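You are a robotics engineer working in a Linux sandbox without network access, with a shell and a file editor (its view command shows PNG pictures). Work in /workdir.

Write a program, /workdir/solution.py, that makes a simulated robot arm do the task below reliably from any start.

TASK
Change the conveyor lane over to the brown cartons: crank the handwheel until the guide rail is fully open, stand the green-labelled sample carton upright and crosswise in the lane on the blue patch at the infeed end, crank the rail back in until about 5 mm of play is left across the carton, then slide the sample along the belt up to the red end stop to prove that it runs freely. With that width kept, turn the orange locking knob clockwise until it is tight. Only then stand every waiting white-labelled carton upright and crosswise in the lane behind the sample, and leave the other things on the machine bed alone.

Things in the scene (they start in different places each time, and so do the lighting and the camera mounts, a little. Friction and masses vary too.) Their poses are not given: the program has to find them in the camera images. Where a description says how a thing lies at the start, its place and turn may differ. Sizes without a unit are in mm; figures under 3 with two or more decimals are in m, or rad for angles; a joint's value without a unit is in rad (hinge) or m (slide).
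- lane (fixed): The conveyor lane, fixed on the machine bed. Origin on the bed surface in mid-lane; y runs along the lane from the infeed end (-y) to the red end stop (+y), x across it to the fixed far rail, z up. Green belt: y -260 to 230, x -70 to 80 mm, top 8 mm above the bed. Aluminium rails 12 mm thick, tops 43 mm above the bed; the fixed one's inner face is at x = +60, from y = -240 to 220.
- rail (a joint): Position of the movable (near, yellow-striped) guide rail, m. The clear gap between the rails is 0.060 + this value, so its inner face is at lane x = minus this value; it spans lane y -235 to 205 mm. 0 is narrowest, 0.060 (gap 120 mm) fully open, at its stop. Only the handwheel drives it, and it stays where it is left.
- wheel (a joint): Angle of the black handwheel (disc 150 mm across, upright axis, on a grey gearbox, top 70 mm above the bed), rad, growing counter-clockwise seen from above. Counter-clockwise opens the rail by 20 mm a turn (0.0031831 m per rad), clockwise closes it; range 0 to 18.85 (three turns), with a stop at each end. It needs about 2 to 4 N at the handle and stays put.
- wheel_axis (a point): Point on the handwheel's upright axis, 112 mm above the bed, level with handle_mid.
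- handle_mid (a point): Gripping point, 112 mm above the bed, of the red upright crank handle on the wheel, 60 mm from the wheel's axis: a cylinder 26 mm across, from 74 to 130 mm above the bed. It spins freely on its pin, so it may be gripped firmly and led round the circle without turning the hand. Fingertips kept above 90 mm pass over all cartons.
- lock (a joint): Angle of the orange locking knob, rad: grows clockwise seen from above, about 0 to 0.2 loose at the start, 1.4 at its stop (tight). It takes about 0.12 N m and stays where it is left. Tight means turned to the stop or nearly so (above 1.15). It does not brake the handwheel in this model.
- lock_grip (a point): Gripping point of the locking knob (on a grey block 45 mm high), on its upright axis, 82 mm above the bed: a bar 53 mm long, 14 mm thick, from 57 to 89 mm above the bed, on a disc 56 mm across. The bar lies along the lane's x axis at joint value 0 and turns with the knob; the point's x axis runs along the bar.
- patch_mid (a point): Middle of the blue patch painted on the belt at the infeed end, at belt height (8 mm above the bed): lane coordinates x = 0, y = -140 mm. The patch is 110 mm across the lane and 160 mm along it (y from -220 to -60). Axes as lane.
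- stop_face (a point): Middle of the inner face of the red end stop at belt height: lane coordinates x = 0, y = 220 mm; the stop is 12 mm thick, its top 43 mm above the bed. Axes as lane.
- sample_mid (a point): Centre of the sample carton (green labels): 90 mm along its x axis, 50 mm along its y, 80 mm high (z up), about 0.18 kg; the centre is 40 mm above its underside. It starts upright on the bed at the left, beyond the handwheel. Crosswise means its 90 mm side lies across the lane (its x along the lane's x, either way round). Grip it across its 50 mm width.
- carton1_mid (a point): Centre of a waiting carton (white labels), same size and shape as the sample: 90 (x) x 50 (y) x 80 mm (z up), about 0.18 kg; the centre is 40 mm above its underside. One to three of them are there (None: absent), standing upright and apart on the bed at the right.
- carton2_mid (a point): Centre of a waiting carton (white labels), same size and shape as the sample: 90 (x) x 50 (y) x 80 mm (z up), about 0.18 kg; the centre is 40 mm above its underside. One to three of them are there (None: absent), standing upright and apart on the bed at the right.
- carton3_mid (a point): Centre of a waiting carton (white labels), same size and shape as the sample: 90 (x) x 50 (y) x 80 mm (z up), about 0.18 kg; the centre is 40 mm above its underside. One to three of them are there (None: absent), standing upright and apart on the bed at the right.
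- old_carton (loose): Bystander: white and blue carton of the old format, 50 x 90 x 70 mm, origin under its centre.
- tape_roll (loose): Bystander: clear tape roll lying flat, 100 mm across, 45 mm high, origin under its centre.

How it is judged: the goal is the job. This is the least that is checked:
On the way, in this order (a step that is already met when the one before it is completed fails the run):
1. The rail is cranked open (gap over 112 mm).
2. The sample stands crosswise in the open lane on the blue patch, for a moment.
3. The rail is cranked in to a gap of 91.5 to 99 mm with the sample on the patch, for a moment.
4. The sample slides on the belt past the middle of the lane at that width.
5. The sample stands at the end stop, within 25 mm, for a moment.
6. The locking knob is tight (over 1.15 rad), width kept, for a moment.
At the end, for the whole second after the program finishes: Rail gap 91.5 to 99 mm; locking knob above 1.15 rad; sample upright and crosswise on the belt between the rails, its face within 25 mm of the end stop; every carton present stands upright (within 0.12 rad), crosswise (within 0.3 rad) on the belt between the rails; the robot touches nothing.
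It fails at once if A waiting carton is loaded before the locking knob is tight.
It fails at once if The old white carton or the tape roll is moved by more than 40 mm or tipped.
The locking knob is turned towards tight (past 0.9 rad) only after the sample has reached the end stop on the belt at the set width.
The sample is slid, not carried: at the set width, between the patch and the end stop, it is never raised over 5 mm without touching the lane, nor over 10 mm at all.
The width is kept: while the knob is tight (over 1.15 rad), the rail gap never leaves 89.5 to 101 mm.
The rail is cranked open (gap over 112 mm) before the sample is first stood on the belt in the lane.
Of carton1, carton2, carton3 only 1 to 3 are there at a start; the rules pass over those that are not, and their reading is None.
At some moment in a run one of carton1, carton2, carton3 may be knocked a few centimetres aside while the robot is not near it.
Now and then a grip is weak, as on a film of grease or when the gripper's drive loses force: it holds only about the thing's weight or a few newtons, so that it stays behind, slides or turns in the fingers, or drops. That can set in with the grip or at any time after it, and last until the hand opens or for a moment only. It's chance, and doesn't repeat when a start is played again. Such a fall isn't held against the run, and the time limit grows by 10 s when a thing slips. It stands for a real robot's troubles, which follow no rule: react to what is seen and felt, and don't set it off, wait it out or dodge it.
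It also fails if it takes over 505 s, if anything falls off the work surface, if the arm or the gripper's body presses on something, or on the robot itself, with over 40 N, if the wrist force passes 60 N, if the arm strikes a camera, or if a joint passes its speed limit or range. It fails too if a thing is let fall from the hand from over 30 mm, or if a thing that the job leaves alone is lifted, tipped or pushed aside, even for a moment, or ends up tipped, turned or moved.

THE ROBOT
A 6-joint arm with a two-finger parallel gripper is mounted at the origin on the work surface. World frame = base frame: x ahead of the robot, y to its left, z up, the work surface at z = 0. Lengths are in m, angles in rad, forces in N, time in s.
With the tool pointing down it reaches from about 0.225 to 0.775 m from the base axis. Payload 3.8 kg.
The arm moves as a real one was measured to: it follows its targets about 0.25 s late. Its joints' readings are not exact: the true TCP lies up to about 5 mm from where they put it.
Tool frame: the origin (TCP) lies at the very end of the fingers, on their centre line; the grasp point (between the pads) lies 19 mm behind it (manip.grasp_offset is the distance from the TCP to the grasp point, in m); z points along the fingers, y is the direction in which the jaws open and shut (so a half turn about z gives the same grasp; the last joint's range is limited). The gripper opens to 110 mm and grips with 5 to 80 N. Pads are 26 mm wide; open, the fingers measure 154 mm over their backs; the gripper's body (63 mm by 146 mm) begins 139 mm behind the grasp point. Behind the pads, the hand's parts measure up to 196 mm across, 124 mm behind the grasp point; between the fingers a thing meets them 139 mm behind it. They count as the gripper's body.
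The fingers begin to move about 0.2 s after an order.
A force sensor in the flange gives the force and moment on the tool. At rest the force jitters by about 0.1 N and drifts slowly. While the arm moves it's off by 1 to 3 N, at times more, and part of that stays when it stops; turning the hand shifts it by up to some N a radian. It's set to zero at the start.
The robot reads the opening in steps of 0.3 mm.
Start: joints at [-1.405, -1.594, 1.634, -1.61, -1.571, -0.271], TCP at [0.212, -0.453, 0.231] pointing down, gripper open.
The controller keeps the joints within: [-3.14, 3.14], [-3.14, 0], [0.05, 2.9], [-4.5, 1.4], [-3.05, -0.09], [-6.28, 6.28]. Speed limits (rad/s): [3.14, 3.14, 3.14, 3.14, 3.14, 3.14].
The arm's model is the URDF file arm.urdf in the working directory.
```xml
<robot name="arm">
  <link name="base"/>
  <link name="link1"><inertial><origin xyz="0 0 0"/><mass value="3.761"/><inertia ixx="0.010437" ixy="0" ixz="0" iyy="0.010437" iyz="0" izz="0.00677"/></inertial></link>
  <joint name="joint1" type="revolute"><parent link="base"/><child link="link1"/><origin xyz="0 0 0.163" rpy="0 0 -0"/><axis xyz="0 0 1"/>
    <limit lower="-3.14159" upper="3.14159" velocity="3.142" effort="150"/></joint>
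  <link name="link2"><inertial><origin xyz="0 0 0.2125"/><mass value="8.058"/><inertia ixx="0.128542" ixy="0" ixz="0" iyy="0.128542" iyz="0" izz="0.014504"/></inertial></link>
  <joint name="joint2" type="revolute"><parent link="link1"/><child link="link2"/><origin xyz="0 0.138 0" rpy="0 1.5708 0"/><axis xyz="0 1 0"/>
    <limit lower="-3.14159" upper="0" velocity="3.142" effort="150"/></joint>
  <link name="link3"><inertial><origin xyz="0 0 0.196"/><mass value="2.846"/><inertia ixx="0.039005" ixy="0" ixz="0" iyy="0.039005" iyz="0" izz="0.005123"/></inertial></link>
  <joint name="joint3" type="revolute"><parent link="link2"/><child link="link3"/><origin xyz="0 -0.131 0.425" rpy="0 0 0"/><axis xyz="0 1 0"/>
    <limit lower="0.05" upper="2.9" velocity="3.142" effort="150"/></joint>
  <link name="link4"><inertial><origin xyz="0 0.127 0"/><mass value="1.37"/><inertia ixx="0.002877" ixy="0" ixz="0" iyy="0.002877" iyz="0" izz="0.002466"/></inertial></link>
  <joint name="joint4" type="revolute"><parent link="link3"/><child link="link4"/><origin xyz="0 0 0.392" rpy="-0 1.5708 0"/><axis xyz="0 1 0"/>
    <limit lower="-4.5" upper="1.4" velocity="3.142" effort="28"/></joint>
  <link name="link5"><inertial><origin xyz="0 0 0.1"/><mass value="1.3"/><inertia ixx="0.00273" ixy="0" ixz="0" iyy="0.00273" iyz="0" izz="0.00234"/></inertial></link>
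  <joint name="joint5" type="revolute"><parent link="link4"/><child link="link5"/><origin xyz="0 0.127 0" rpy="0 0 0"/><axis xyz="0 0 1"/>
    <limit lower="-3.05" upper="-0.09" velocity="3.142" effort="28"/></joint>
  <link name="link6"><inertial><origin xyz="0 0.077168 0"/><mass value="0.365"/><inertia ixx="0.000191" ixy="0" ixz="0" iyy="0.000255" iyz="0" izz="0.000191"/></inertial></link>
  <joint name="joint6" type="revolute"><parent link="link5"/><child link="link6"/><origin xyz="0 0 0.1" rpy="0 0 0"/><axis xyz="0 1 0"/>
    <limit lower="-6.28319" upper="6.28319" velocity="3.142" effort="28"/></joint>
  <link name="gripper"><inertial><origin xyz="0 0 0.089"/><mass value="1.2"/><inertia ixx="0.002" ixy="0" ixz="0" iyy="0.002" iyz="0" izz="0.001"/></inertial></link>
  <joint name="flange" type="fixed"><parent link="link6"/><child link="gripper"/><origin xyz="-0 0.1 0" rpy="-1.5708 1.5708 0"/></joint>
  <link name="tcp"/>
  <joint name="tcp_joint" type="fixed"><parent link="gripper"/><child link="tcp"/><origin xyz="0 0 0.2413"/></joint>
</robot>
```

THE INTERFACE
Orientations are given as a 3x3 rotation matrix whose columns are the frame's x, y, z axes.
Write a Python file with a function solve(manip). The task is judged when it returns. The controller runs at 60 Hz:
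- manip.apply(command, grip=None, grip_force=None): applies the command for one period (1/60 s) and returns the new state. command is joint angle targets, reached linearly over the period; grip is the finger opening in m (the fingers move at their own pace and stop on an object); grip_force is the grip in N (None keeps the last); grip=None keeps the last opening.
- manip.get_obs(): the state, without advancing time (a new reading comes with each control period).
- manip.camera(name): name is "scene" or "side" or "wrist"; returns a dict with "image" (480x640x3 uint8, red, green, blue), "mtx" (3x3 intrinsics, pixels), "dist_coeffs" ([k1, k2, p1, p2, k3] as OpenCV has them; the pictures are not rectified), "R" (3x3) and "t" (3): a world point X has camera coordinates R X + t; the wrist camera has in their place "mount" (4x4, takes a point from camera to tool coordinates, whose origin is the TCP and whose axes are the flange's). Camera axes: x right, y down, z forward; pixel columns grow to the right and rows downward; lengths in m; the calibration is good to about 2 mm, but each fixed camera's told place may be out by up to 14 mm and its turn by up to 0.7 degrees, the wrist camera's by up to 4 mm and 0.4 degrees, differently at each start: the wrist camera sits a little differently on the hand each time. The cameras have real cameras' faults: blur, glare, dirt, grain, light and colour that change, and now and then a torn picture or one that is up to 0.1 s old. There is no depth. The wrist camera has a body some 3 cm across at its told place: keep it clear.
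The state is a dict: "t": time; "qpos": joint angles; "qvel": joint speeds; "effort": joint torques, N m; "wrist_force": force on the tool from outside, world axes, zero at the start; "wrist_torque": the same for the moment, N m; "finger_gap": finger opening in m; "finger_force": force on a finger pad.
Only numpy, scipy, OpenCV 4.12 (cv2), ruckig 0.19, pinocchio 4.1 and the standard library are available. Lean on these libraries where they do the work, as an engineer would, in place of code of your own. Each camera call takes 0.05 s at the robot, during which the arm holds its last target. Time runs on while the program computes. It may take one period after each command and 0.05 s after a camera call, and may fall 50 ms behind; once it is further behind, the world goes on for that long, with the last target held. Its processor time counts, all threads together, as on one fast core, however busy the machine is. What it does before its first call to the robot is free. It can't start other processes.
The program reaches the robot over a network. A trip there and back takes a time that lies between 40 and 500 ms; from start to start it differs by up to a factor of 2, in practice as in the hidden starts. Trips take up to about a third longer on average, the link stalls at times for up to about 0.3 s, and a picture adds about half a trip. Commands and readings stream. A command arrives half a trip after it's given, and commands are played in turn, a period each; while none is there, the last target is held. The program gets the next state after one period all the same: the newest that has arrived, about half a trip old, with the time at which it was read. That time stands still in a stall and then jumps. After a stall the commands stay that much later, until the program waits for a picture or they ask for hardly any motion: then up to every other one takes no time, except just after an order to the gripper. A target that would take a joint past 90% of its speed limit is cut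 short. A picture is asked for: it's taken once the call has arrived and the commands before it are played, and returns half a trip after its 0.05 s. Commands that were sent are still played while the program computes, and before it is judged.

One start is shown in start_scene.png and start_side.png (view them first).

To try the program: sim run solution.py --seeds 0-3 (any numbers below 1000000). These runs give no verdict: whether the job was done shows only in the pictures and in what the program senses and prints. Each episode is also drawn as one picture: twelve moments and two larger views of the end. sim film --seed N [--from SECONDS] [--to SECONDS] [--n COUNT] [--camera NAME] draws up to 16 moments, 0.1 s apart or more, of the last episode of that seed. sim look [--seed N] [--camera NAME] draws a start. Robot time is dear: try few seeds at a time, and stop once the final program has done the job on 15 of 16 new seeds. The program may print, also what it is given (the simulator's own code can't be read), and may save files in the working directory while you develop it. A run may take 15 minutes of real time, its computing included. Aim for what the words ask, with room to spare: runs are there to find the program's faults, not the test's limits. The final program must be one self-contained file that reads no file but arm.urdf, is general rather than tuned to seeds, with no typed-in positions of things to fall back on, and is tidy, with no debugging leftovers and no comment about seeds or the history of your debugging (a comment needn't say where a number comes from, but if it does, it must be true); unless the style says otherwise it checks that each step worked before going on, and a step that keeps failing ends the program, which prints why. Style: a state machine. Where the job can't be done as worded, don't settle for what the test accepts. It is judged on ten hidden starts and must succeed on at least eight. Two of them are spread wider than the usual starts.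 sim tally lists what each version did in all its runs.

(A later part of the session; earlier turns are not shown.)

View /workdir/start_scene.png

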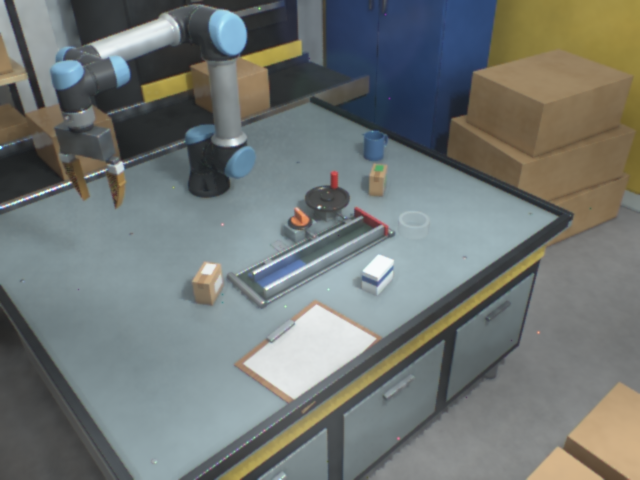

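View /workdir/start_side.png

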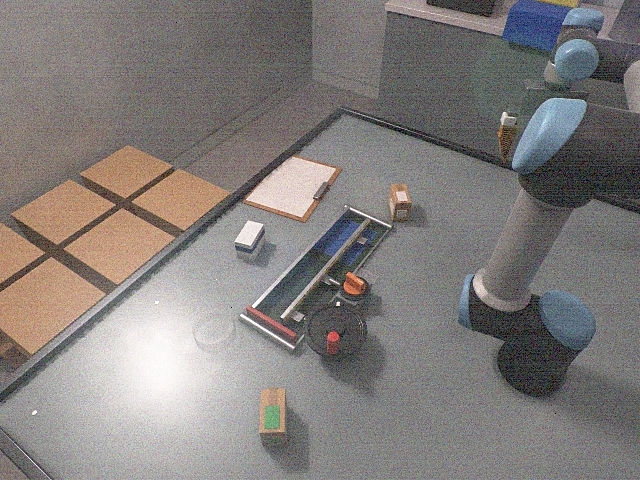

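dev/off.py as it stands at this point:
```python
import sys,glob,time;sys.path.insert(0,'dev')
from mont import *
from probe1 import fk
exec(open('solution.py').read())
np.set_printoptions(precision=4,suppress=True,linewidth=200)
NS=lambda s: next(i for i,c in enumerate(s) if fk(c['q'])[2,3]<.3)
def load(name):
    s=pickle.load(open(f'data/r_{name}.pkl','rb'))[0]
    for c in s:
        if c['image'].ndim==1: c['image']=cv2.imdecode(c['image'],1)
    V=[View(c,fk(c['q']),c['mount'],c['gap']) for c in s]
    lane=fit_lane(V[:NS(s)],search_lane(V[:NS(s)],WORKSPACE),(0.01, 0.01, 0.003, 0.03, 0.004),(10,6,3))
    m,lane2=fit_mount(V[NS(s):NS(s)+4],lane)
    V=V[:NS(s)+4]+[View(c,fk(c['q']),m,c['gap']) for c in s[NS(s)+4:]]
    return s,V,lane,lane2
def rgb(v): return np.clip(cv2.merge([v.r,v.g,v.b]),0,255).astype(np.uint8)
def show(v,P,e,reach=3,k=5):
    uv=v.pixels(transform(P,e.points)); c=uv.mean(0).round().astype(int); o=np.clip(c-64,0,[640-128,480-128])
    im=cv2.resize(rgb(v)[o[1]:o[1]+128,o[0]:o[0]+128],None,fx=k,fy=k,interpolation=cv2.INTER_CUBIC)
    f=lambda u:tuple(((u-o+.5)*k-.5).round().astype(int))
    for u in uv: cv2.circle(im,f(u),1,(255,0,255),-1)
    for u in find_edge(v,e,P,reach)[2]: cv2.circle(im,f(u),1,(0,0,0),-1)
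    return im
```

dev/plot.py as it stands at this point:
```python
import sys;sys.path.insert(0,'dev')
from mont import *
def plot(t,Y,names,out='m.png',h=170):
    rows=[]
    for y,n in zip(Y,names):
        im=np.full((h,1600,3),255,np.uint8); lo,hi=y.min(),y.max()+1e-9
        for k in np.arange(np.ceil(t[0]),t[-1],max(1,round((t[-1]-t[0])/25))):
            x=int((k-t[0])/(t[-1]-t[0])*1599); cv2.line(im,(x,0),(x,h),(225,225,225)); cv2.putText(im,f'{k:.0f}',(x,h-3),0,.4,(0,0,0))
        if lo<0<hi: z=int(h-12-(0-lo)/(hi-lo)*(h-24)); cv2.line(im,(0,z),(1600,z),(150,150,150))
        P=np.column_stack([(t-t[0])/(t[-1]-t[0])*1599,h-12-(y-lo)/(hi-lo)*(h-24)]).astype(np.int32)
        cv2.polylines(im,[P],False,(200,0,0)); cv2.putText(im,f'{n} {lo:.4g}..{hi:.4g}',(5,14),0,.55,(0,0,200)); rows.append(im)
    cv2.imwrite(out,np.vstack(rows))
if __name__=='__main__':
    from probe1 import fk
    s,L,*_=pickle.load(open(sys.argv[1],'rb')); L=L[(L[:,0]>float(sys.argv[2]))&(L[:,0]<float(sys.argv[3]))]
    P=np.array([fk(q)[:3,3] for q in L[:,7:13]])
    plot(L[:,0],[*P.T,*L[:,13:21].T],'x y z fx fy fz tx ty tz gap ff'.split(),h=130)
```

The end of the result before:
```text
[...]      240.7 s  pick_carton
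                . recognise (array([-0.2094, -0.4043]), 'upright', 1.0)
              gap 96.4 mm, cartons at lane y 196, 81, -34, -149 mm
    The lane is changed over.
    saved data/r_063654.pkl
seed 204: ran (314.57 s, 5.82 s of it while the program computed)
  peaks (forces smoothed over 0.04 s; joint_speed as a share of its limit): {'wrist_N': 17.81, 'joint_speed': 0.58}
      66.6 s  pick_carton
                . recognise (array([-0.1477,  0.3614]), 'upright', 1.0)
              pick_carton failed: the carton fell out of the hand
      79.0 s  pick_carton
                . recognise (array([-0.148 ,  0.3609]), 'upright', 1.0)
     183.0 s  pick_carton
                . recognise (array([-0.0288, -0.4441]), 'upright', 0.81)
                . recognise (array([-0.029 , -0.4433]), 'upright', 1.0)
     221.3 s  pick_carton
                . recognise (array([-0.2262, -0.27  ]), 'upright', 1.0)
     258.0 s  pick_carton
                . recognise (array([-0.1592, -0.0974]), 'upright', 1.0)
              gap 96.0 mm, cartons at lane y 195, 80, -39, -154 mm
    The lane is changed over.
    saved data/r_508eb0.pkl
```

```bash
cd /workdir; python3 - <<'E'
import sys; sys.path.insert(0,'dev')
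from off import *
ims=[]
s,V,l0,lane=load('9c4c9d'); ims+=[s[i]['image'][:400] for i in (11,13,15)]
s,V,l0,lane=load('4fef6f'); I=[i for i,c in enumerate(s) if 168<c['t_']<236]; ims+=[s[i]['image'][:400] for i in I[:3]]
s,V,l0,lane=load('063654'); I=[i for i,c in enumerate(s) if 203<c['t_']<212]; ims+=[s[i]['image'][:400] for i in I[:2]]
s,V,l0,lane=load('508eb0'); I=[i for i,c in enumerate(s) if 184<c['t_']<190]; ims+=[s[i]['image'][:400] for i in I[:1]]
mont(ims,3,'m1.png')
E
python3 dev/plot.py data/r_4fef6f.pkl 170 234
```

View /workdir/m1.png

View /workdir/m.png

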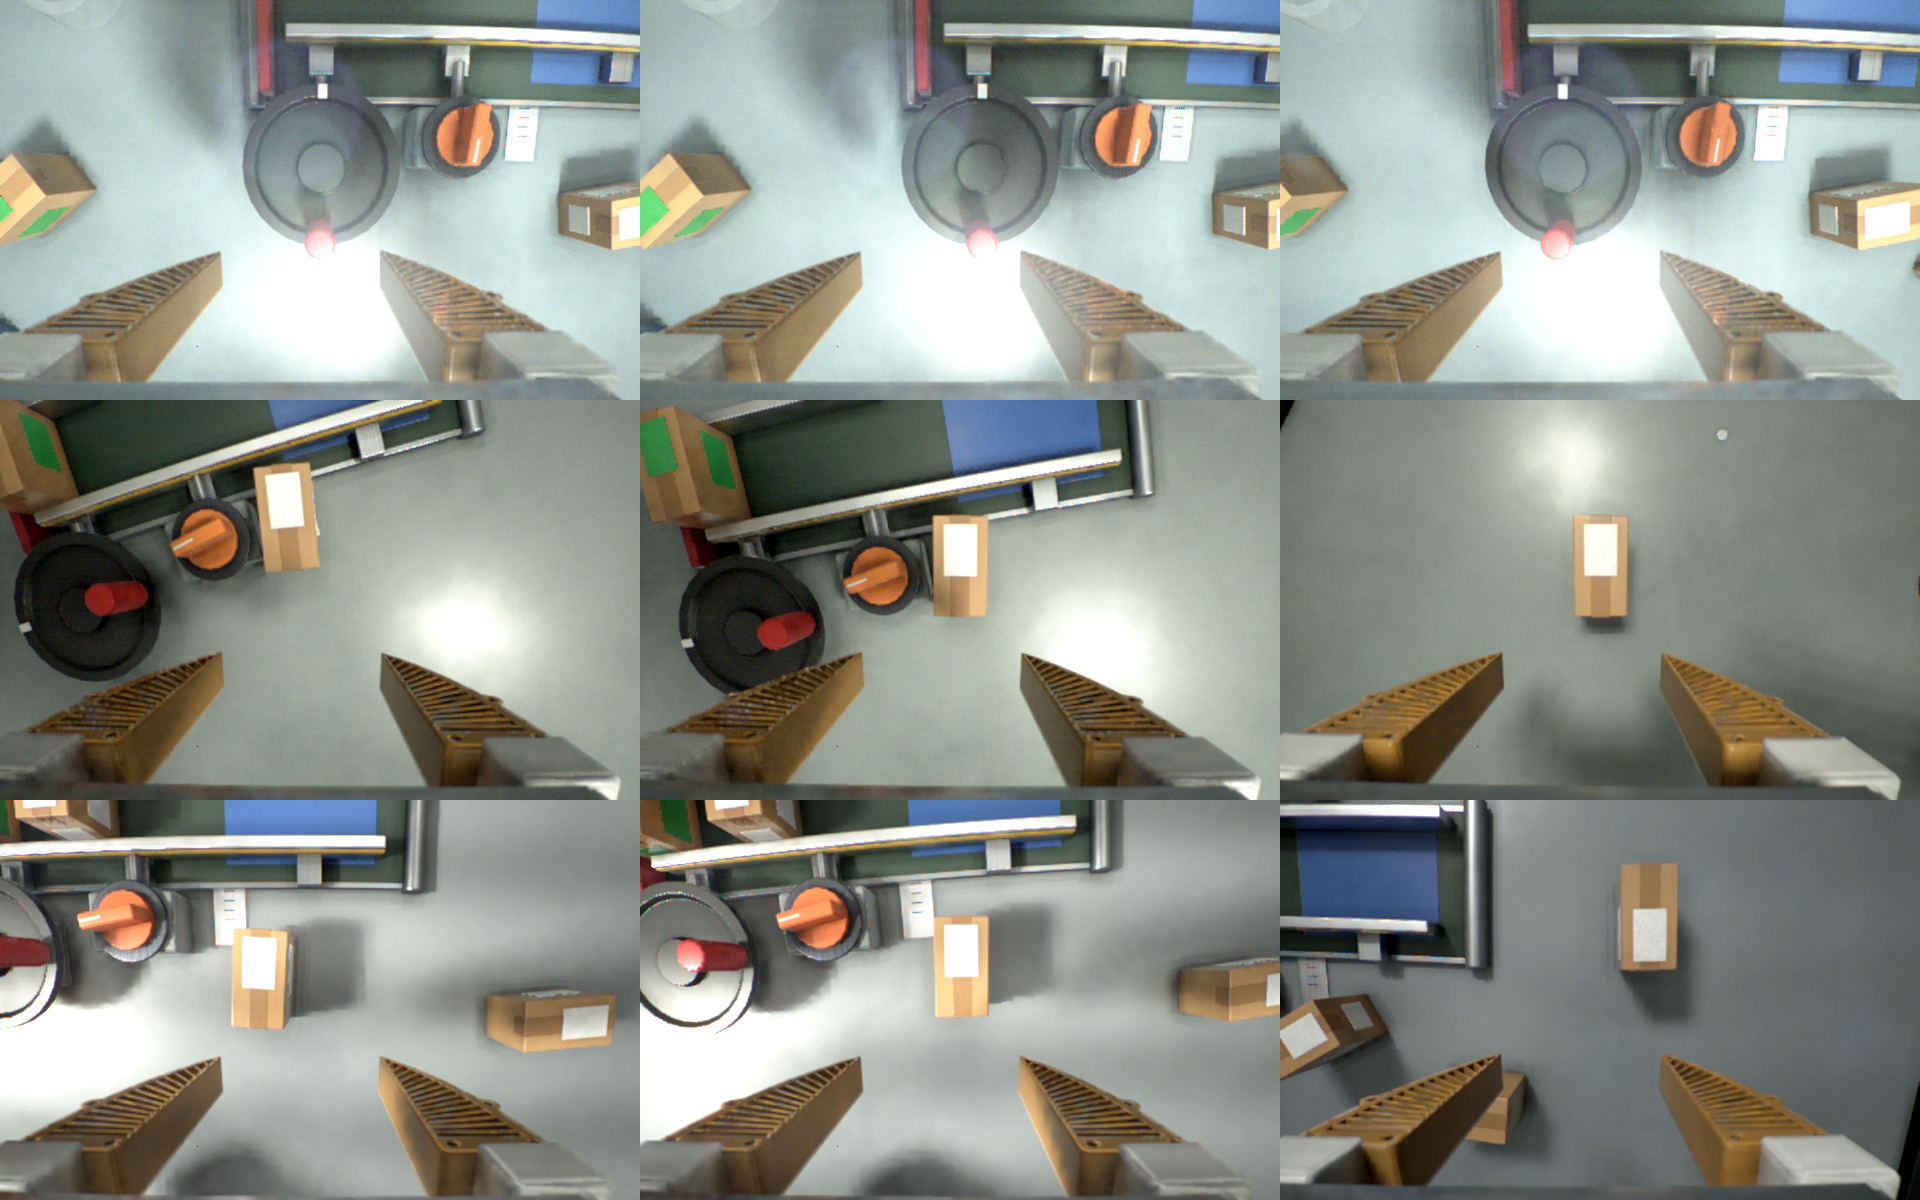

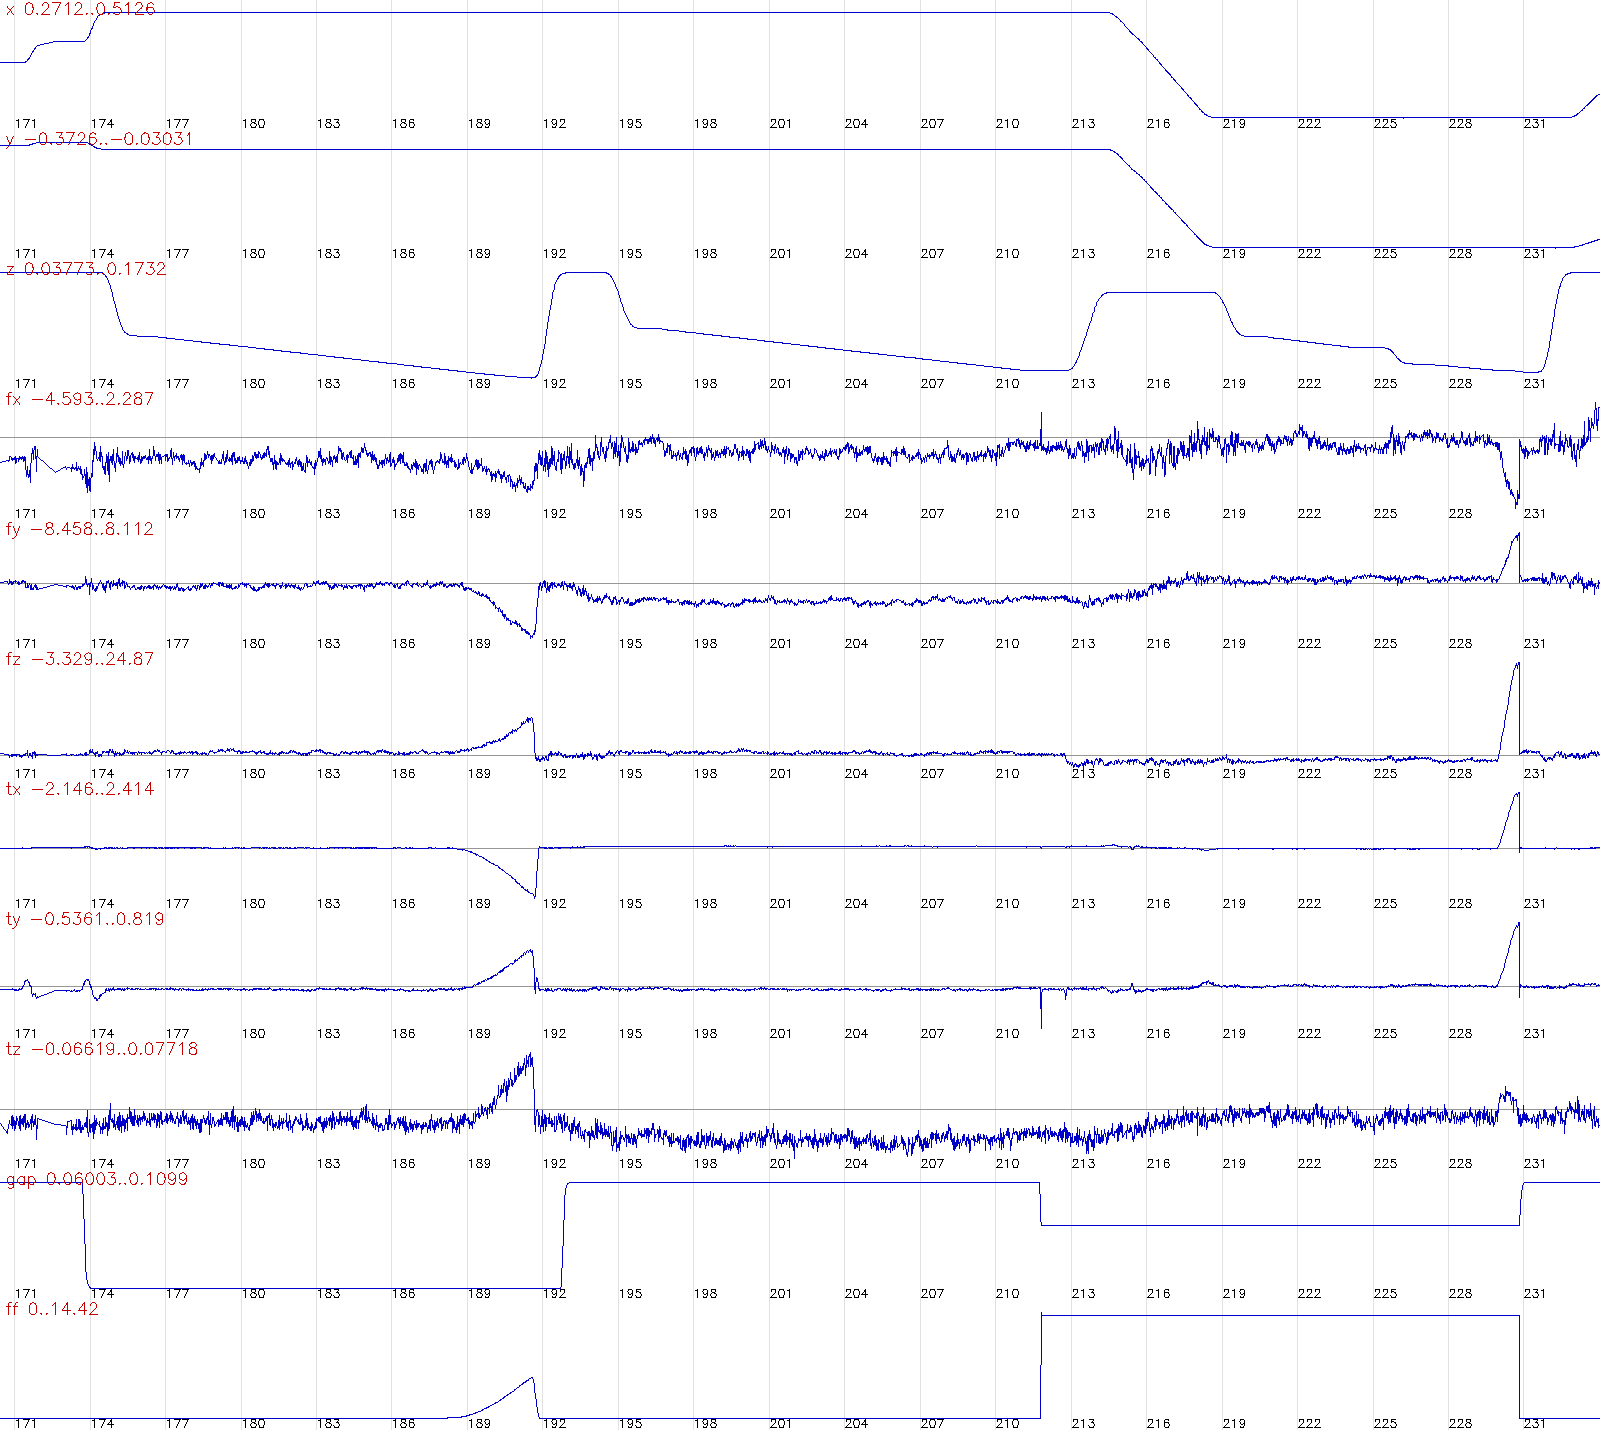

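```bash
cd /workdir && cat dev/head.py dev/vision.py
```

```bash
cd /workdir && cat dev/arm.py; cat dev/t11.py; sim tally
```

```bash
cd /workdir && head -c 28000 dev/job.py
```

```bash
cd /workdir && tail -c +28001 dev/job.py
```

```text
"""Change a conveyor lane over to a new carton format.

All poses come from the wrist camera: colour finds a thing roughly, then the edges of its
model are fitted to the pictures.  The job is a state machine (class Changeover): each state
does one step, checks it and names the next state.  Units are m, rad, N and s.
"""
from collections import Counter, deque, namedtuple
from functools import cached_property

import cv2
import numpy as np
import pinocchio as pin
import ruckig
from scipy import ndimage, optimize

cv2.setNumThreads(1)

DT = 1 / 60

# Lane, in lane coordinates.
BELT_Z, RAIL_Z, RAIL_THICKNESS, RAIL_BEVEL = 0.008, 0.043, 0.012, 0.0007
FIXED_RAIL_X, FIXED_RAIL_Y, MOVING_RAIL_Y = 0.060, (-0.240, 0.220), (-0.235, 0.205)
PATCH_X, PATCH_Y, STOP_Y = 0.055, (-0.220, -0.060), 0.220
OPEN_GAP, SET_GAP = 0.120, 0.095

# Handwheel and locking knob.
WHEEL_RADIUS, WHEEL_Z, CRANK_RADIUS, GAP_PER_RAD = 0.075, 0.070, 0.060, 0.0031831
WHEEL_RIM_RADIUS, WHEEL_HUB_RADIUS = 0.064, 0.022
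HANDLE_RADIUS, HANDLE_Z = 0.013, (0.074, 0.130)
KNOB_RADIUS, KNOB_DISC_Z, KNOB_TOP_Z, KNOB_BAR = 0.028, 0.057, 0.089, 0.014
KNOB_STOP, KNOB_TIGHT = 1.4, 1.3

CARTON = np.array([0.090, 0.050, 0.080])
CARTON_RADIUS = np.hypot(*CARTON[:2]) / 2
LABEL_X, LABEL_Y = (-0.007, 0.0372), 0.0146     # the label on a carton's top

# The hand.  Heights are those of the fingertips above the bed.
FULL_OPENING, CARTON_OPENING, PAD_WIDTH = 0.110, 0.068, 0.026
SURVEY_Z, LOOK_Z, HANDLE_GRIP_Z, KNOB_GRIP_Z, PUSH_Z = 0.35, 0.17, 0.093, 0.065, 0.021
GRIP_DEPTH = 0.050      # fingertips below a carton's top
CARRY_Z = 0.10          # a carried carton's underside: it clears the rails even if it slides down
CARRY_SPEED = 0.16      # slow enough for a dropped carton to stay upright
LIGHT_GRIP = 14         # the pads slide before the force at the wrist gets high
REACH = 0.82

# Places (radius, bearing) from which the arm's whole working area is looked over, and its right side again.
SWEEP = ((0.38, -0.95), (0.52, -0.7), (0.36, -0.45), (0.50, -0.1), (0.50, 0.35), (0.44, 0.8))
SWEEP_AGAIN = ((0.56, -0.4), (0.52, -0.95), (0.38, -0.7), (0.38, -0.2))

TRIES = 4               # failures in a row of one state that end the program


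class StepFailed(Exception):
    """A step did not work; it may be tried again."""


# ---------------------------------------------------------------- geometry

def wrap(angle, period=2 * np.pi):
    return (angle + period / 2) % period - period / 2


def heading(angle):
    return np.array([np.cos(angle), np.sin(angle)])


def bearing(xy):
    return np.arctan2(xy[1], xy[0])


def frame(x=0.0, y=0.0, z=0.0, yaw=0.0, pitch=0.0, roll=0.0):
    matrix = np.eye(4)
    matrix[:3, :3] = pin.rpy.rpyToMatrix(roll, pitch, yaw)
    matrix[:3, 3] = x, y, z
    return matrix


def transform(matrix, points):
    return np.asarray(points) @ matrix[:3, :3].T + matrix[:3, 3]


def at_height(xy, z):
    xy = np.asarray(xy)
    return np.concatenate([xy, np.full(xy.shape[:-1] + (1,), z)], axis=-1)


def segment(start, end, step=0.005):
    count = max(2, int(np.linalg.norm(np.subtract(end, start)) / step) + 1)
    return np.linspace(start, end, count)


def circle(radius, z, count=60):
    return at_height(radius * heading(np.linspace(0, 2 * np.pi, count + 1)).T, z)


def box_corners(size):
    """Corners of a box about its centre."""
    return (np.indices((2, 2, 2)).reshape(3, -1).T - 0.5) * size


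def grid(xs, ys):
    return np.stack(np.meshgrid(xs, ys, indexing="ij"), axis=-1)


def grid_around(xy, reach, step):
    offsets = np.arange(-reach, reach + step / 2, step)
    return grid(xy[0] + offsets, xy[1] + offsets)


WORKSPACE = grid(np.arange(0.1, 0.85, 0.004), np.arange(-0.75, 0.75, 0.004))


# ---------------------------------------------------------------- pictures

class View:
    """One undistorted wrist picture, with the hand's pose and colour layers to search in."""

    def __init__(self, shot, tool, mount, finger_gap):
        self.mtx, self.tool, self.mount = shot["mtx"], tool, mount
        image = cv2.undistort(shot["image"], self.mtx, shot["dist_coeffs"])
        image = cv2.GaussianBlur(self._red_restored(image.astype(np.float32)), (0, 0), 0.8)
        self.clear = self._clear_of_hand(image.shape[:2], finger_gap)
        self.r, self.g, self.b = cv2.split(self._white_balanced(image))

    @staticmethod
    def _red_restored(image):
        """Overexposed cardboard turns yellow because red clips first; estimate red from the rest."""
        r, g, b = cv2.split(image)
        return cv2.merge([r + np.clip((r - 240) / 10, 0, 1) * np.maximum(g + 1.1 * (g - b) - r, 0), g, b])

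    def _clear_of_hand(self, shape, finger_gap):
        """Mask of the pixels that show neither the fingers nor the gripper's body."""
        clear = np.ones(shape, np.uint8)
        to_camera = np.linalg.inv(self.mount)
        for side in (-1, 1):
            finger = [(x, side * (finger_gap / 2 + y), z) for x in (-0.014, 0.014)
                      for y, z in ((0, 0), (0, -0.14), (0.022, -0.06), (0.045, -0.14))]
            hull = cv2.convexHull(self.pixels(transform(to_camera, finger)).astype(np.int32))
            cv2.fillConvexPoly(clear, hull, 0)
        clear[int(0.76 * shape[0]):] = 0
        return cv2.erode(clear, np.ones((13, 13), np.uint8), borderValue=0)

    def _white_balanced(self, image):
        """Take out half the grey bed's tint (the rest may be its paint); clipped white stays white."""
        colours = image[::6, ::6][self.clear[::6, ::6] > 0]
        top, low = colours.max(axis=1), colours.min(axis=1)
        grey = colours[(top < 240) & (low > 60) & (low > 0.7 * top)]
        if len(grey) < 100:
            return image
        bed = np.median(grey, axis=0)
        unclipped = np.clip((255 - image.min(axis=2, keepdims=True)) / 40, 0, 1)
        return image * (1 + unclipped * (np.sqrt(bed.mean() / bed) - 1))

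    @property
    def camera(self):
        return self.tool @ self.mount

    @cached_property
    def light(self):
        return (self.r + self.g + self.b) / 3

    @cached_property
    def blue(self):
        return self.b - self.g

    @cached_property
    def red(self):
        return self.r - self.g - np.abs(self.g - self.b)

    @cached_property
    def warm(self):
        return self.r - self.b

    @cached_property
    def tan(self):
        """High on cardboard; low on grey, green and red."""
        return np.minimum(self.warm, 2.2 * (self.g - self.b))

    @cached_property
    def is_blue(self):
        return np.float32(self.blue > 0.15 * self.b + 4)

    @cached_property
    def is_red(self):
        return np.float32((self.red > 0.15 * self.r + 6) & (self.g - self.b < 0.18 * self.warm))

    @cached_property
    def is_green(self):
        return np.float32(self.g - np.maximum(self.r, self.b) > 0.08 * self.g + 14)

    @cached_property
    def saturation(self):
        return self.warm / (self.r + 10)

    @cached_property
    def is_orange(self):
        return np.clip((self.saturation - 0.42) / 0.2, 0, 1) * (self.g - self.b > 0.15 * self.warm)

    @cached_property
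    def is_carton(self):
        """Cardboard, together with the labels that it surrounds; NaN in glare."""
        brown = (self.warm > 0.16 * self.r + 6) & (np.abs(self.r - 2 * self.g + self.b) < 0.55 * self.warm)
        brown = np.uint8((brown | (self.is_green > 0)) & (self.clear > 0))
        brown = cv2.morphologyEx(brown, cv2.MORPH_OPEN, np.ones((2, 2), np.uint8))
        brown = cv2.morphologyEx(brown, cv2.MORPH_CLOSE, np.ones((5, 5), np.uint8))
        holes, count = ndimage.label((brown == 0) & (self.clear > 0))
        label_sized = np.bincount(holes.ravel(), minlength=count + 1) < 4000
        other = np.where(self.light > 235, np.nan, 0)
        return np.float32(np.where((brown > 0) | label_sized[holes], 1, other))

    def pixels(self, camera_points):
        depth = np.maximum(camera_points[..., 2:], 1e-3)
        return camera_points[..., :2] / depth * np.diag(self.mtx)[:2] + self.mtx[:2, 2]

    def read(self, layer, pixels):
        """A layer's values on a 2-D array of pixels; NaN where the hand or the border is."""
        pixels = pixels.astype(np.float32)
        values = cv2.remap(getattr(self, layer), pixels, None, cv2.INTER_LINEAR)
        seen = cv2.remap(self.clear, pixels, None, cv2.INTER_NEAREST)
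        return np.where(seen > 0, values, np.nan)

    def sample(self, layer, points):
        """A layer's values at a 2-D array of world points."""
        return self.read(layer, self.pixels(transform(np.linalg.inv(self.camera), points)))


def mean_seen(values, axis=0):
    """Mean of the values that are not NaN; 0 where there are none."""
    return np.nansum(values, axis=axis) / np.maximum(np.isfinite(values).sum(axis=axis), 1)


def plan_view(views, layer, cells, *heights):
    """A layer on a grid of places, over all views: its lowest value at the given heights."""
    return np.min([mean_seen([view.sample(layer, at_height(cells, z)) for view in views])
                   for z in heights], axis=0)


def peak(score, cells):
    index = np.unravel_index(np.argmax(score), score.shape)
    return cells[index], score[index]


# ---------------------------------------------------------------- edge fitting

# A line of points in the frame of a model's part.  Seen from above, the layer is higher on
# the line's left, or on either side if the edge is not signed.
Edge = namedtuple("Edge", "layer points part signed", defaults=(0, True))
Fit = namedtuple("Fit", "x support")


def find_edge(view, edge, to_camera, reach):
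    """Search across a model edge: model points, normals, pixels found and their weights."""
    ends = view.pixels(transform(to_camera, edge.points))
    along = np.diff(ends, axis=0)
    along /= np.linalg.norm(along, axis=1, keepdims=True) + 1e-9
    normal = np.column_stack([along[:, 1], -along[:, 0]])
    middle = (ends[1:] + ends[:-1]) / 2
    offsets = np.arange(-reach - 1, reach + 1.1, 0.5)
    rays = middle[:, None] + offsets[:, None] * normal[:, None]
    profile = np.mean([view.read(edge.layer, rays + shift * along[:, None])
                       for shift in (-1.5, 0, 1.5)], axis=0)
    seen = np.isfinite(profile).all(axis=1)
    slope = profile[seen, 2:] - profile[seen, :-2]
    slope = slope if edge.signed else np.abs(slope)
    offsets = offsets[1:-1]
    best = 1 + np.argmax((slope * np.exp(-0.5 * (offsets / reach) ** 2))[:, 1:-1], axis=1)
    before, top, after = (slope[np.arange(len(best)), best + k] for k in (-1, 0, 1))
    fraction = np.clip((after - before) / np.maximum(2 * (2 * top - before - after), 1e-3), -1, 1)
    found = middle[seen] + (offsets[best] + 0.5 * fraction)[:, None] * normal[seen]
    points = (edge.points[1:] + edge.points[:-1])[seen] / 2
    return points, normal[seen], found, np.clip((top - 1.5) / 6, 0, 1)


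def fit_edges(views, edges, frames, guess, spread, reaches=(8, 4, 3)):
    """Fit a model's parameters x, which lie within about `spread` of `guess`.

    edges(view, x) lists the model's edges; frames(view, x) gives for each of its parts the
    transform into the camera.  Support is the share of the edges in sight that were found.
    """
    guess, spread = np.array(guess, float), np.array(spread, float)

    def misses(x, matches):
        result = []
        for view, found_edges in zip(views, matches):
            parts = frames(view, x)
            for part, (points, normal, found, _) in found_edges:
                pixels = view.pixels(transform(parts[part], points))
                result.append(np.sum((pixels - found) * normal, axis=1))
        return np.concatenate(result)

    def residuals(scaled, matches, weights, tolerance):
        miss = misses(guess + scaled * spread, matches) / tolerance
        return np.concatenate([0.5 * weights * np.sign(miss) * np.sqrt(np.log1p(miss ** 2)), scaled])

    scaled = np.zeros(len(guess))
    for reach in reaches:
        x = guess + scaled * spread
        matches = [[(edge.part, find_edge(view, edge, frames(view, x)[edge.part], reach))
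                    for edge in edges(view, x)] for view in views]
        weights = np.concatenate([match[3] for found in matches for _, match in found])
        if len(weights) < 10:
            return Fit(guess, 0.0)
        scaled = optimize.least_squares(residuals, scaled, args=(matches, weights, reach / 3),
                                        xtol=1e-3, ftol=1e-4, max_nfev=15).x
    x = guess + scaled * spread
    return Fit(x, np.mean((np.abs(misses(x, matches)) < 1.5) & (weights > 0.2)))


def rigid(view, x):
    """Frames of a one-part model whose parameters are its pose in the world."""
    return [np.linalg.inv(view.camera) @ frame(*x)]


def silhouette(view, to_camera, vertices, layer):
    """The outline of a convex body as an edge."""
    pixels = view.pixels(transform(to_camera, vertices)).astype(np.float32)
    hull = vertices[cv2.convexHull(pixels, clockwise=True, returnPoints=False).ravel()]
    sides = [segment(a, b, 0.003)[:-1] for a, b in zip(hull, np.roll(hull, -1, axis=0))]
    return Edge(layer, np.vstack(sides + [hull[:1]]))


# ---------------------------------------------------------------- the lane

class Lane(namedtuple("Lane", "x y z yaw gap")):
    """Pose of the lane and the clear gap between its rails."""

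    def point(self, x, y):
        return transform(frame(*self[:4]), (x, y, 0))[:2]

    def local(self, xy):
        return transform(np.linalg.inv(frame(*self[:4])), at_height(xy, self.z))[..., :2]

    @property
    def middle(self):
        """Lane x midway between the rails."""
        return FIXED_RAIL_X - self.gap / 2


def rectangle(layer, xs, ys, z, part=0):
    """The near, +y, far and -y sides of a level rectangle in which the layer is high."""
    corners = [(xs[0], ys[1], z), (xs[0], ys[0], z), (xs[1], ys[0], z), (xs[1], ys[1], z)]
    near, infeed, far, outfeed = (
        Edge(layer, segment(corners[i], corners[(i + 1) % 4], 0.008 if i % 2 == 0 else 0.003), part)
        for i in range(4))
    return near, outfeed, far, infeed


def lane_edges(view, x):
    """The four long edges of the rails' tops, then the edges across the lane.
    Part 0 is fixed; part 1 is the movable rail, with its inner face at x = 0."""
    top = np.array([RAIL_BEVEL, RAIL_THICKNESS - RAIL_BEVEL])
    fixed = rectangle("light", FIXED_RAIL_X + top, FIXED_RAIL_Y, RAIL_Z)
    moving = rectangle("light", top - RAIL_THICKNESS, MOVING_RAIL_Y, RAIL_Z, part=1)
    patch = rectangle("blue", (-PATCH_X, PATCH_X), PATCH_Y, BELT_Z)
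    stop = rectangle("red", (-PATCH_X, PATCH_X), (STOP_Y, STOP_Y + RAIL_THICKNESS), RAIL_Z)
    return [fixed[0], fixed[2], moving[0], moving[2], moving[1], patch[1], patch[3], stop[1], stop[3]]


def lane_frames(camera, x):
    fixed = np.linalg.inv(camera) @ frame(*x[:4])
    return [fixed, fixed @ frame(FIXED_RAIL_X - x[4])]


def rail_contrast(views, poses, xs):
    """For lane poses (n x 4 x 4) and lane x values: how much a rail top stands out there."""
    def strip(offset):
        points = at_height(grid(xs + offset, np.linspace(-0.22, 0.19, 24)), RAIL_Z).reshape(-1, 3)
        world = points @ poses[:, :3, :3].transpose(0, 2, 1) + poses[:, None, :3, 3]
        light = np.array([view.sample("light", world) for view in views])
        return mean_seen(light.reshape(len(views), len(poses), len(xs), -1), axis=(0, 3))
    return (strip(-0.003) + strip(0.003) - strip(-0.011) - strip(0.011)) / 2


def search_gap(views, lane):
    gaps = np.arange(0.056, OPEN_GAP + 0.004, 0.001)
    contrast = rail_contrast(views, frame(*lane[:4])[None], FIXED_RAIL_X - gaps - RAIL_THICKNESS / 2)
    return lane._replace(gap=gaps[np.argmax(contrast)])


def search_lane(views, cells):
    """Rough lane pose from the blue patch, the red stop and the fixed rail."""
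    step = cells[1, 0, 0] - cells[0, 0, 0]
    blue = ndimage.uniform_filter(plan_view(views, "is_blue", cells, BELT_Z), int(0.12 / step))
    red = ndimage.maximum_filter(ndimage.uniform_filter(plan_view(views, "is_red", cells, RAIL_Z), 3), 7)
    stop_line = grid(np.linspace(-0.05, 0.05, 7), [STOP_Y - np.mean(PATCH_Y)]).reshape(-1, 2)
    best = (0.0, None, None)
    for yaw in np.arange(-1.0, 1.0, 0.04):
        shifts = transform(frame(yaw=yaw), at_height(stop_line, 0))[:, :2] / step
        stop = np.mean([ndimage.shift(red, -shift.round(), order=0) for shift in shifts], axis=0)
        patch, score = peak(blue * (stop + 0.2), cells)
        best = max(best, (score, patch, yaw), key=lambda item: item[0])
    score, patch, yaw = best
    if score < 0.15:
        raise StepFailed("the lane is not in sight")
    poses = np.array([frame(*patch, 0, yaw + turn) @ frame(shift, -np.mean(PATCH_Y))
                      for turn in np.arange(-0.14, 0.14, 0.01) for shift in np.arange(-0.03, 0.03, 0.002)])
    pose = poses[np.argmax(rail_contrast(views, poses, np.array([FIXED_RAIL_X + RAIL_THICKNESS / 2])))]
    ys = np.arange(-0.05, 0.05, 0.002)
    across = np.linspace(-0.045, 0.045, 16)

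    def blue_at(y):
        points = transform(pose, at_height(grid(across, ys + y), BELT_Z))
        return mean_seen([view.sample("blue", points) for view in views], axis=(0, 1))

    ends = sum(blue_at(y + inward) - blue_at(y - inward) for y, inward in zip(PATCH_Y, (0.004, -0.004)))
    pose = pose @ frame(0, ys[np.argmax(ends)])
    return search_gap(views, Lane(*pose[:3, 3], bearing(pose[:, 0]), 0.0))


def fit_lane(views, lane, spread, reaches):
    fit = fit_edges(views, lane_edges, lambda view, x: lane_frames(view.camera, x), lane, spread, reaches)
    if fit.support < 0.4:
        raise StepFailed(f"the lane does not fit the picture (support {fit.support:.2f})")
    return Lane(*fit.x)


def fit_rails(view, lane):
    """The gap, and the lane's sideways place and turn as the hand finds them just here."""
    def moved(x):
        return Lane(*lane.point(x[0], 0), lane.z, *x[1:])

    fit = fit_edges([view], lambda view, x: lane_edges(view, x)[:4],
                    lambda view, x: lane_frames(view.camera, moved(x)),
                    (0, lane.yaw, search_gap([view], lane).gap), (0.002, 0.006, 0.004), (4, 3, 3))
    if fit.support < 0.3:
        raise StepFailed(f"the rails do not fit the picture (support {fit.support:.2f})")
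    return moved(fit.x)


def fit_mount(views, lane):
    """Fit the camera's place on the hand, and the lane, to views at several turns of the hand."""
    def mount(x):
        return views[0].mount @ frame(*x[5:11])

    def frames(view, x):
        slant = frame(*x[:3]) @ frame(0, 0, 0, 0, *x[11:]) @ frame(*-x[:3])
        return lane_frames(slant @ view.tool @ mount(x), x)

    fit = fit_edges(views, lane_edges, frames, [*lane] + [0] * 8,
                    [0.01, 0.01, 0.005, 0.02, 0.004] + [0.0025] * 3 + [0.004] * 5, (9, 5, 3, 3))
    if fit.support < 0.4:
        raise StepFailed(f"the camera could not be calibrated (support {fit.support:.2f})")
    return mount(fit.x), Lane(*fit.x[:5])


# ---------------------------------------------------------------- wheel and knob

def beside_lane(lane):
    """Grid of the places on the robot's side of the lane."""
    local = at_height(grid(np.arange(-0.30, -0.05, 0.003), np.arange(-0.25, 0.32, 0.003)), 0)
    return transform(frame(*lane[:4]), local)[..., :2]


def search_handle(views, cells, bed):
    red = plan_view(views, "is_red", cells, bed + 0.085, bed + 0.105, bed + 0.122)
    place, score = peak(ndimage.gaussian_filter(red, 2.5), cells)
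    if score < 0.2:
        raise StepFailed("the crank handle is not in sight")
    return place


def search_wheel(views, handle, knob, bed):
    """The place, a crank's length from the handle and clear of the knob, that edges run round."""
    cells = grid_around(handle, CRANK_RADIUS + 0.01, 0.002).reshape(-1, 2)
    cells = cells[(np.abs(np.linalg.norm(cells - handle, axis=1) - CRANK_RADIUS) < 0.008)
                  & (np.linalg.norm(cells - knob, axis=1) > WHEEL_RADIUS + KNOB_RADIUS)]

    def contrast(view, first, second):
        first, second = (view.sample("light", at_height(cells, bed)[:, None] + ring) for ring in (first, second))
        return np.nansum(np.minimum(np.abs(first - second), 15), axis=1)

    score = np.zeros(len(cells))
    for view in views:
        for radius in (WHEEL_RADIUS, WHEEL_RIM_RADIUS, WHEEL_HUB_RADIUS):
            ring = circle(radius, WHEEL_Z)
            score += contrast(view, circle(radius - 0.002, WHEEL_Z), circle(radius + 0.002, WHEEL_Z))
            score -= contrast(view, ring, transform(frame(yaw=0.004 / radius), ring))
    return cells[np.argmax(score)]


def fit_wheel(views, axis, bed):
    rings = [Edge("light", circle(radius, WHEEL_Z, count), signed=False)
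             for radius, count in ((WHEEL_RADIUS, 120), (WHEEL_RIM_RADIUS, 60), (WHEEL_HUB_RADIUS, 40))]
    fit = fit_edges(views, lambda view, x: rings, rigid, (*axis, bed), (0.005, 0.005, 0.002), (5, 3, 3))
    if fit.support < 0.5:
        raise StepFailed(f"the handwheel does not fit the picture (support {fit.support:.2f})")
    return fit.x[:2]


def fit_handle(views, place, bed):
    vertices = np.vstack([circle(HANDLE_RADIUS, z, 20)[1:] for z in HANDLE_Z])
    fit = fit_edges(views, lambda view, x: [silhouette(view, rigid(view, x)[0], vertices, "red")],
                    rigid, (*place, bed), (0.005, 0.005, 0.001))
    if fit.support < 0.3:
        raise StepFailed(f"the crank handle does not fit the picture (support {fit.support:.2f})")
    return fit.x[:2]


def search_knob(views, cells, bed):
    orange = plan_view(views, "is_orange", cells, bed + KNOB_DISC_Z)
    place, score = peak(ndimage.gaussian_filter(orange, 4) - ndimage.gaussian_filter(orange, 14), cells)
    if score < 0.2:
        raise StepFailed("the locking knob is not in sight")
    return place


def fit_knob(view, place, bed):
    """The knob's axis and its bar's direction (modulo a half turn), seen from straight above."""
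    disc = [Edge("warm", circle(KNOB_RADIUS, KNOB_DISC_Z))]
    fit = fit_edges([view], lambda view, x: disc, rigid, (*place, bed), (0.005, 0.005, 0.002))
    if fit.support < 0.4:
        raise StepFailed(f"the locking knob does not fit the picture (support {fit.support:.2f})")
    cells = at_height(grid_around((0, 0), 0.018, 0.0005), KNOB_TOP_Z)
    angles = np.arange(0, np.pi, 0.015)
    stripes = []
    for angle in angles:
        light = view.sample("light", transform(frame(*fit.x, angle), cells))
        stripes.append(np.sum(np.diff(mean_seen(light)) ** 2))
    return fit.x[:2], angles[np.argmax(stripes)]


# ---------------------------------------------------------------- cartons

# A carton's centre, the direction of its longest level side, whether it is the sample, and its
# posture: a key of POSTURES, or "askew" if it fits none of them or has not been seen since it fell.
Carton = namedtuple("Carton", "xy z yaw green posture")
POSTURES = {"upright": CARTON, "on its side": CARTON[[0, 2, 1]], "on end": CARTON[[2, 1, 0]]}


def footprint(size, yaw, step, half_width):
    offsets = np.arange(-half_width, half_width + 1) * step
    local = transform(frame(yaw=-yaw), at_height(grid(offsets, offsets), 0))[..., :2]
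    return np.float32(np.clip(np.min(size[:2] / 2 - np.abs(local), axis=-1) / step + 0.5, 0, 1))


def search_cartons(views, cells, floor, posture="upright"):
    """Rough poses of the cartons that rest in this posture at the floor's height, best first."""
    step, size = cells[1, 0, 0] - cells[0, 0, 0], POSTURES[posture]
    solid = plan_view(views, "is_carton", cells, *(floor + size[2] * np.array([0.1, 0.55, 1.0])))
    yaws = np.arange(0, np.pi, np.pi / 24)
    scores = []
    for yaw in yaws:
        inside, around = (footprint(size + margin, yaw, step, int(0.08 / step)) for margin in (0, 0.024))
        around -= inside
        scores.append(cv2.filter2D(np.float32(solid), -1, inside / inside.sum() - 0.7 * around / around.sum(),
                                   borderType=cv2.BORDER_CONSTANT))
    score, turn = np.max(scores, axis=0), np.argmax(scores, axis=0)
    found = []
    while score.max() > 0.4:
        index = np.unravel_index(np.argmax(score), score.shape)
        found.append(Carton(cells[index], floor + size[2] / 2, yaws[turn[index]], False, posture))
        local = transform(np.linalg.inv(frame(*cells[index], 0, yaws[turn[index]])), at_height(cells, 0))
        score[np.all(np.abs(local[..., :2]) < size[:2] / 2 + 0.022, axis=-1)] = 0
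    return found


def fit_carton(views, carton, lean=0.0):
    """A rough carton pose made exact, and the support for it.  Lean is a guess at how far one end is raised."""
    corners = box_corners(POSTURES[carton.posture])
    spread = (0.005, 0.005, 0.004, 0.1) + ((0.06,) if lean else ())
    fits = [fit_edges(views, lambda view, x: [silhouette(view, rigid(view, x)[0], corners, "tan")], rigid,
                      (*(carton.xy + shift * heading(carton.yaw)), carton.z, carton.yaw, lean)[:len(spread)], spread)
            for shift in (0, -0.005, 0.005)]
    x, support = max(fits, key=lambda fit: fit.support)
    return carton._replace(xy=x[:2], z=x[2], yaw=x[3], posture="askew" if lean else carton.posture), support


def top_of(carton):
    """A grid of points on a carton's upper face."""
    size = POSTURES.get(carton.posture, CARTON)
    points = at_height(grid(*np.linspace(-0.45, 0.45, 15) * size[:2, None]), size[2] / 2)
    return transform(frame(*carton.xy, carton.z, carton.yaw), points)


def is_cardboard(views, carton):
    """Whether the top is as strongly coloured as cardboard in some view; white in warm light is not."""
    return any(np.mean(view.sample("saturation", top_of(carton)) > 0.24) > 0.25 for view in views)


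def is_sample(views, carton):
    return any(np.mean(view.sample("is_green", top_of(carton)) > 0.5) > 0.15 for view in views)


def fit_posture(view, rough, floor):
    """The carton at about this pose, in the posture that fits it best, and the support for that."""
    cells = grid_around(rough.xy, 0.10, 0.003)
    starts = [rough._replace(z=floor + CARTON[2] / 2, posture="upright")]
    starts += [found for posture in POSTURES for found in search_cartons([view], cells, floor, posture)
               if np.linalg.norm(found.xy - rough.xy) < 0.04]
    fits = [fit for fit in (fit_carton([view], start) for start in starts) if is_cardboard([view], fit[0])]
    best, support = max(fits, key=lambda fit: fit[1] + 0.04 * (fit[0].posture == "upright"), default=(None, 0.0))
    if best is not None and support < 0.9:
        on_rail = best._replace(z=floor + CARTON[2] / 2 + 0.014, posture="upright")
        for lean in (-0.38, 0.38):
            for shift in (-0.008, 0.008):
                leaning = fit_carton([view], on_rail._replace(xy=on_rail.xy + shift * heading(on_rail.yaw)), lean)
                if leaning[1] > support + 0.04:
                    best, support = leaning
    return best, support


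def top_direction(view, carton):
    """Where the top of a carton on its side points: the label there is nearer to the bottom."""
    face = frame(*carton.xy, carton.z + CARTON[1] / 2, carton.yaw)
    strip = at_height(grid(np.linspace(-0.035, 0.035, 30), np.linspace(0.014, 0.021, 5)), 0)
    left, right = (mean_seen(view.sample("tan", transform(face, side * strip)).ravel()) for side in (1, -1))
    return carton.yaw + np.copysign(np.pi / 2, left - right)


def fit_held(view):
    """How a carton sits in the hand: its shift along the tool's x axis, how far it has slid
    down, its turn about the jaws' axis, and its shift along that axis."""
    corners, top = box_corners(CARTON), -CARTON[2] / 2
    near_rim = Edge("light", segment((-CARTON[0] / 2, -0.02, top), (-CARTON[0] / 2, 0.02, top), 0.002), signed=False)

    def frames(view, x):
        return [np.linalg.inv(view.mount) @ frame(x[0], x[3], CARTON[2] / 2 - GRIP_DEPTH + x[1], 0, x[2])]

    def fit(label_xs, slid, turned):
        label = rectangle("tan", label_xs, (-LABEL_Y, LABEL_Y), top)

        def edges(view, x):
            return [silhouette(view, frames(view, x)[0], corners, "warm"), near_rim, *label]

        return fit_edges([view], edges, frames, (0, slid, turned, 0), (0.003, 0.005, 0.06 if turned else 0.004, 0.002))

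    # A turn is hard to tell from a shift, so it is only believed if it fits much better.
    fits = []
    for starts in ([(0, 0)], [(0.015, 0), (0.03, 0), (0.045, 0)], [(0.01, turn) for turn in (-0.3, -0.1, 0.1, 0.3)]):
        fits += [fit(xs, *start) for start in starts for xs in (LABEL_X, (-LABEL_X[1], -LABEL_X[0]))]
        best = max(fits, key=lambda candidate: candidate.support - 0.2 * (abs(candidate.x[2]) > 0.03))
        if best.support > 0.8:
            break
    return best


def clear_route(start, goal, obstacles):
    """The shortest way, with at most one bend, that keeps a carried carton off the obstacles
    (centre, radius).  None if there is no such way."""
    bends = np.vstack([(start + goal) / 2, grid_around((start + goal) / 2, 0.24, 0.02).reshape(-1, 2)])
    routes = np.concatenate([np.linspace(start, bends, 30), np.linspace(bends, goal, 30)])
    reach = np.linalg.norm(routes, axis=-1)
    free = np.all((reach > 0.27) & (reach < REACH), axis=0)
    for centre, radius in obstacles:
        distance = np.linalg.norm(routes - centre, axis=-1)
        wanted = min(radius + CARTON_RADIUS + 0.015, distance[0, 0] - 0.001, distance[-1, 0] - 0.001)
        free &= distance.min(axis=0) > wanted
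    lengths = np.linalg.norm(bends - start, axis=1) + np.linalg.norm(bends - goal, axis=1)
    if not free.any():
        return None
    return [goal] if free[0] else [bends[np.argmin(np.where(free, lengths, np.inf))], goal]
```

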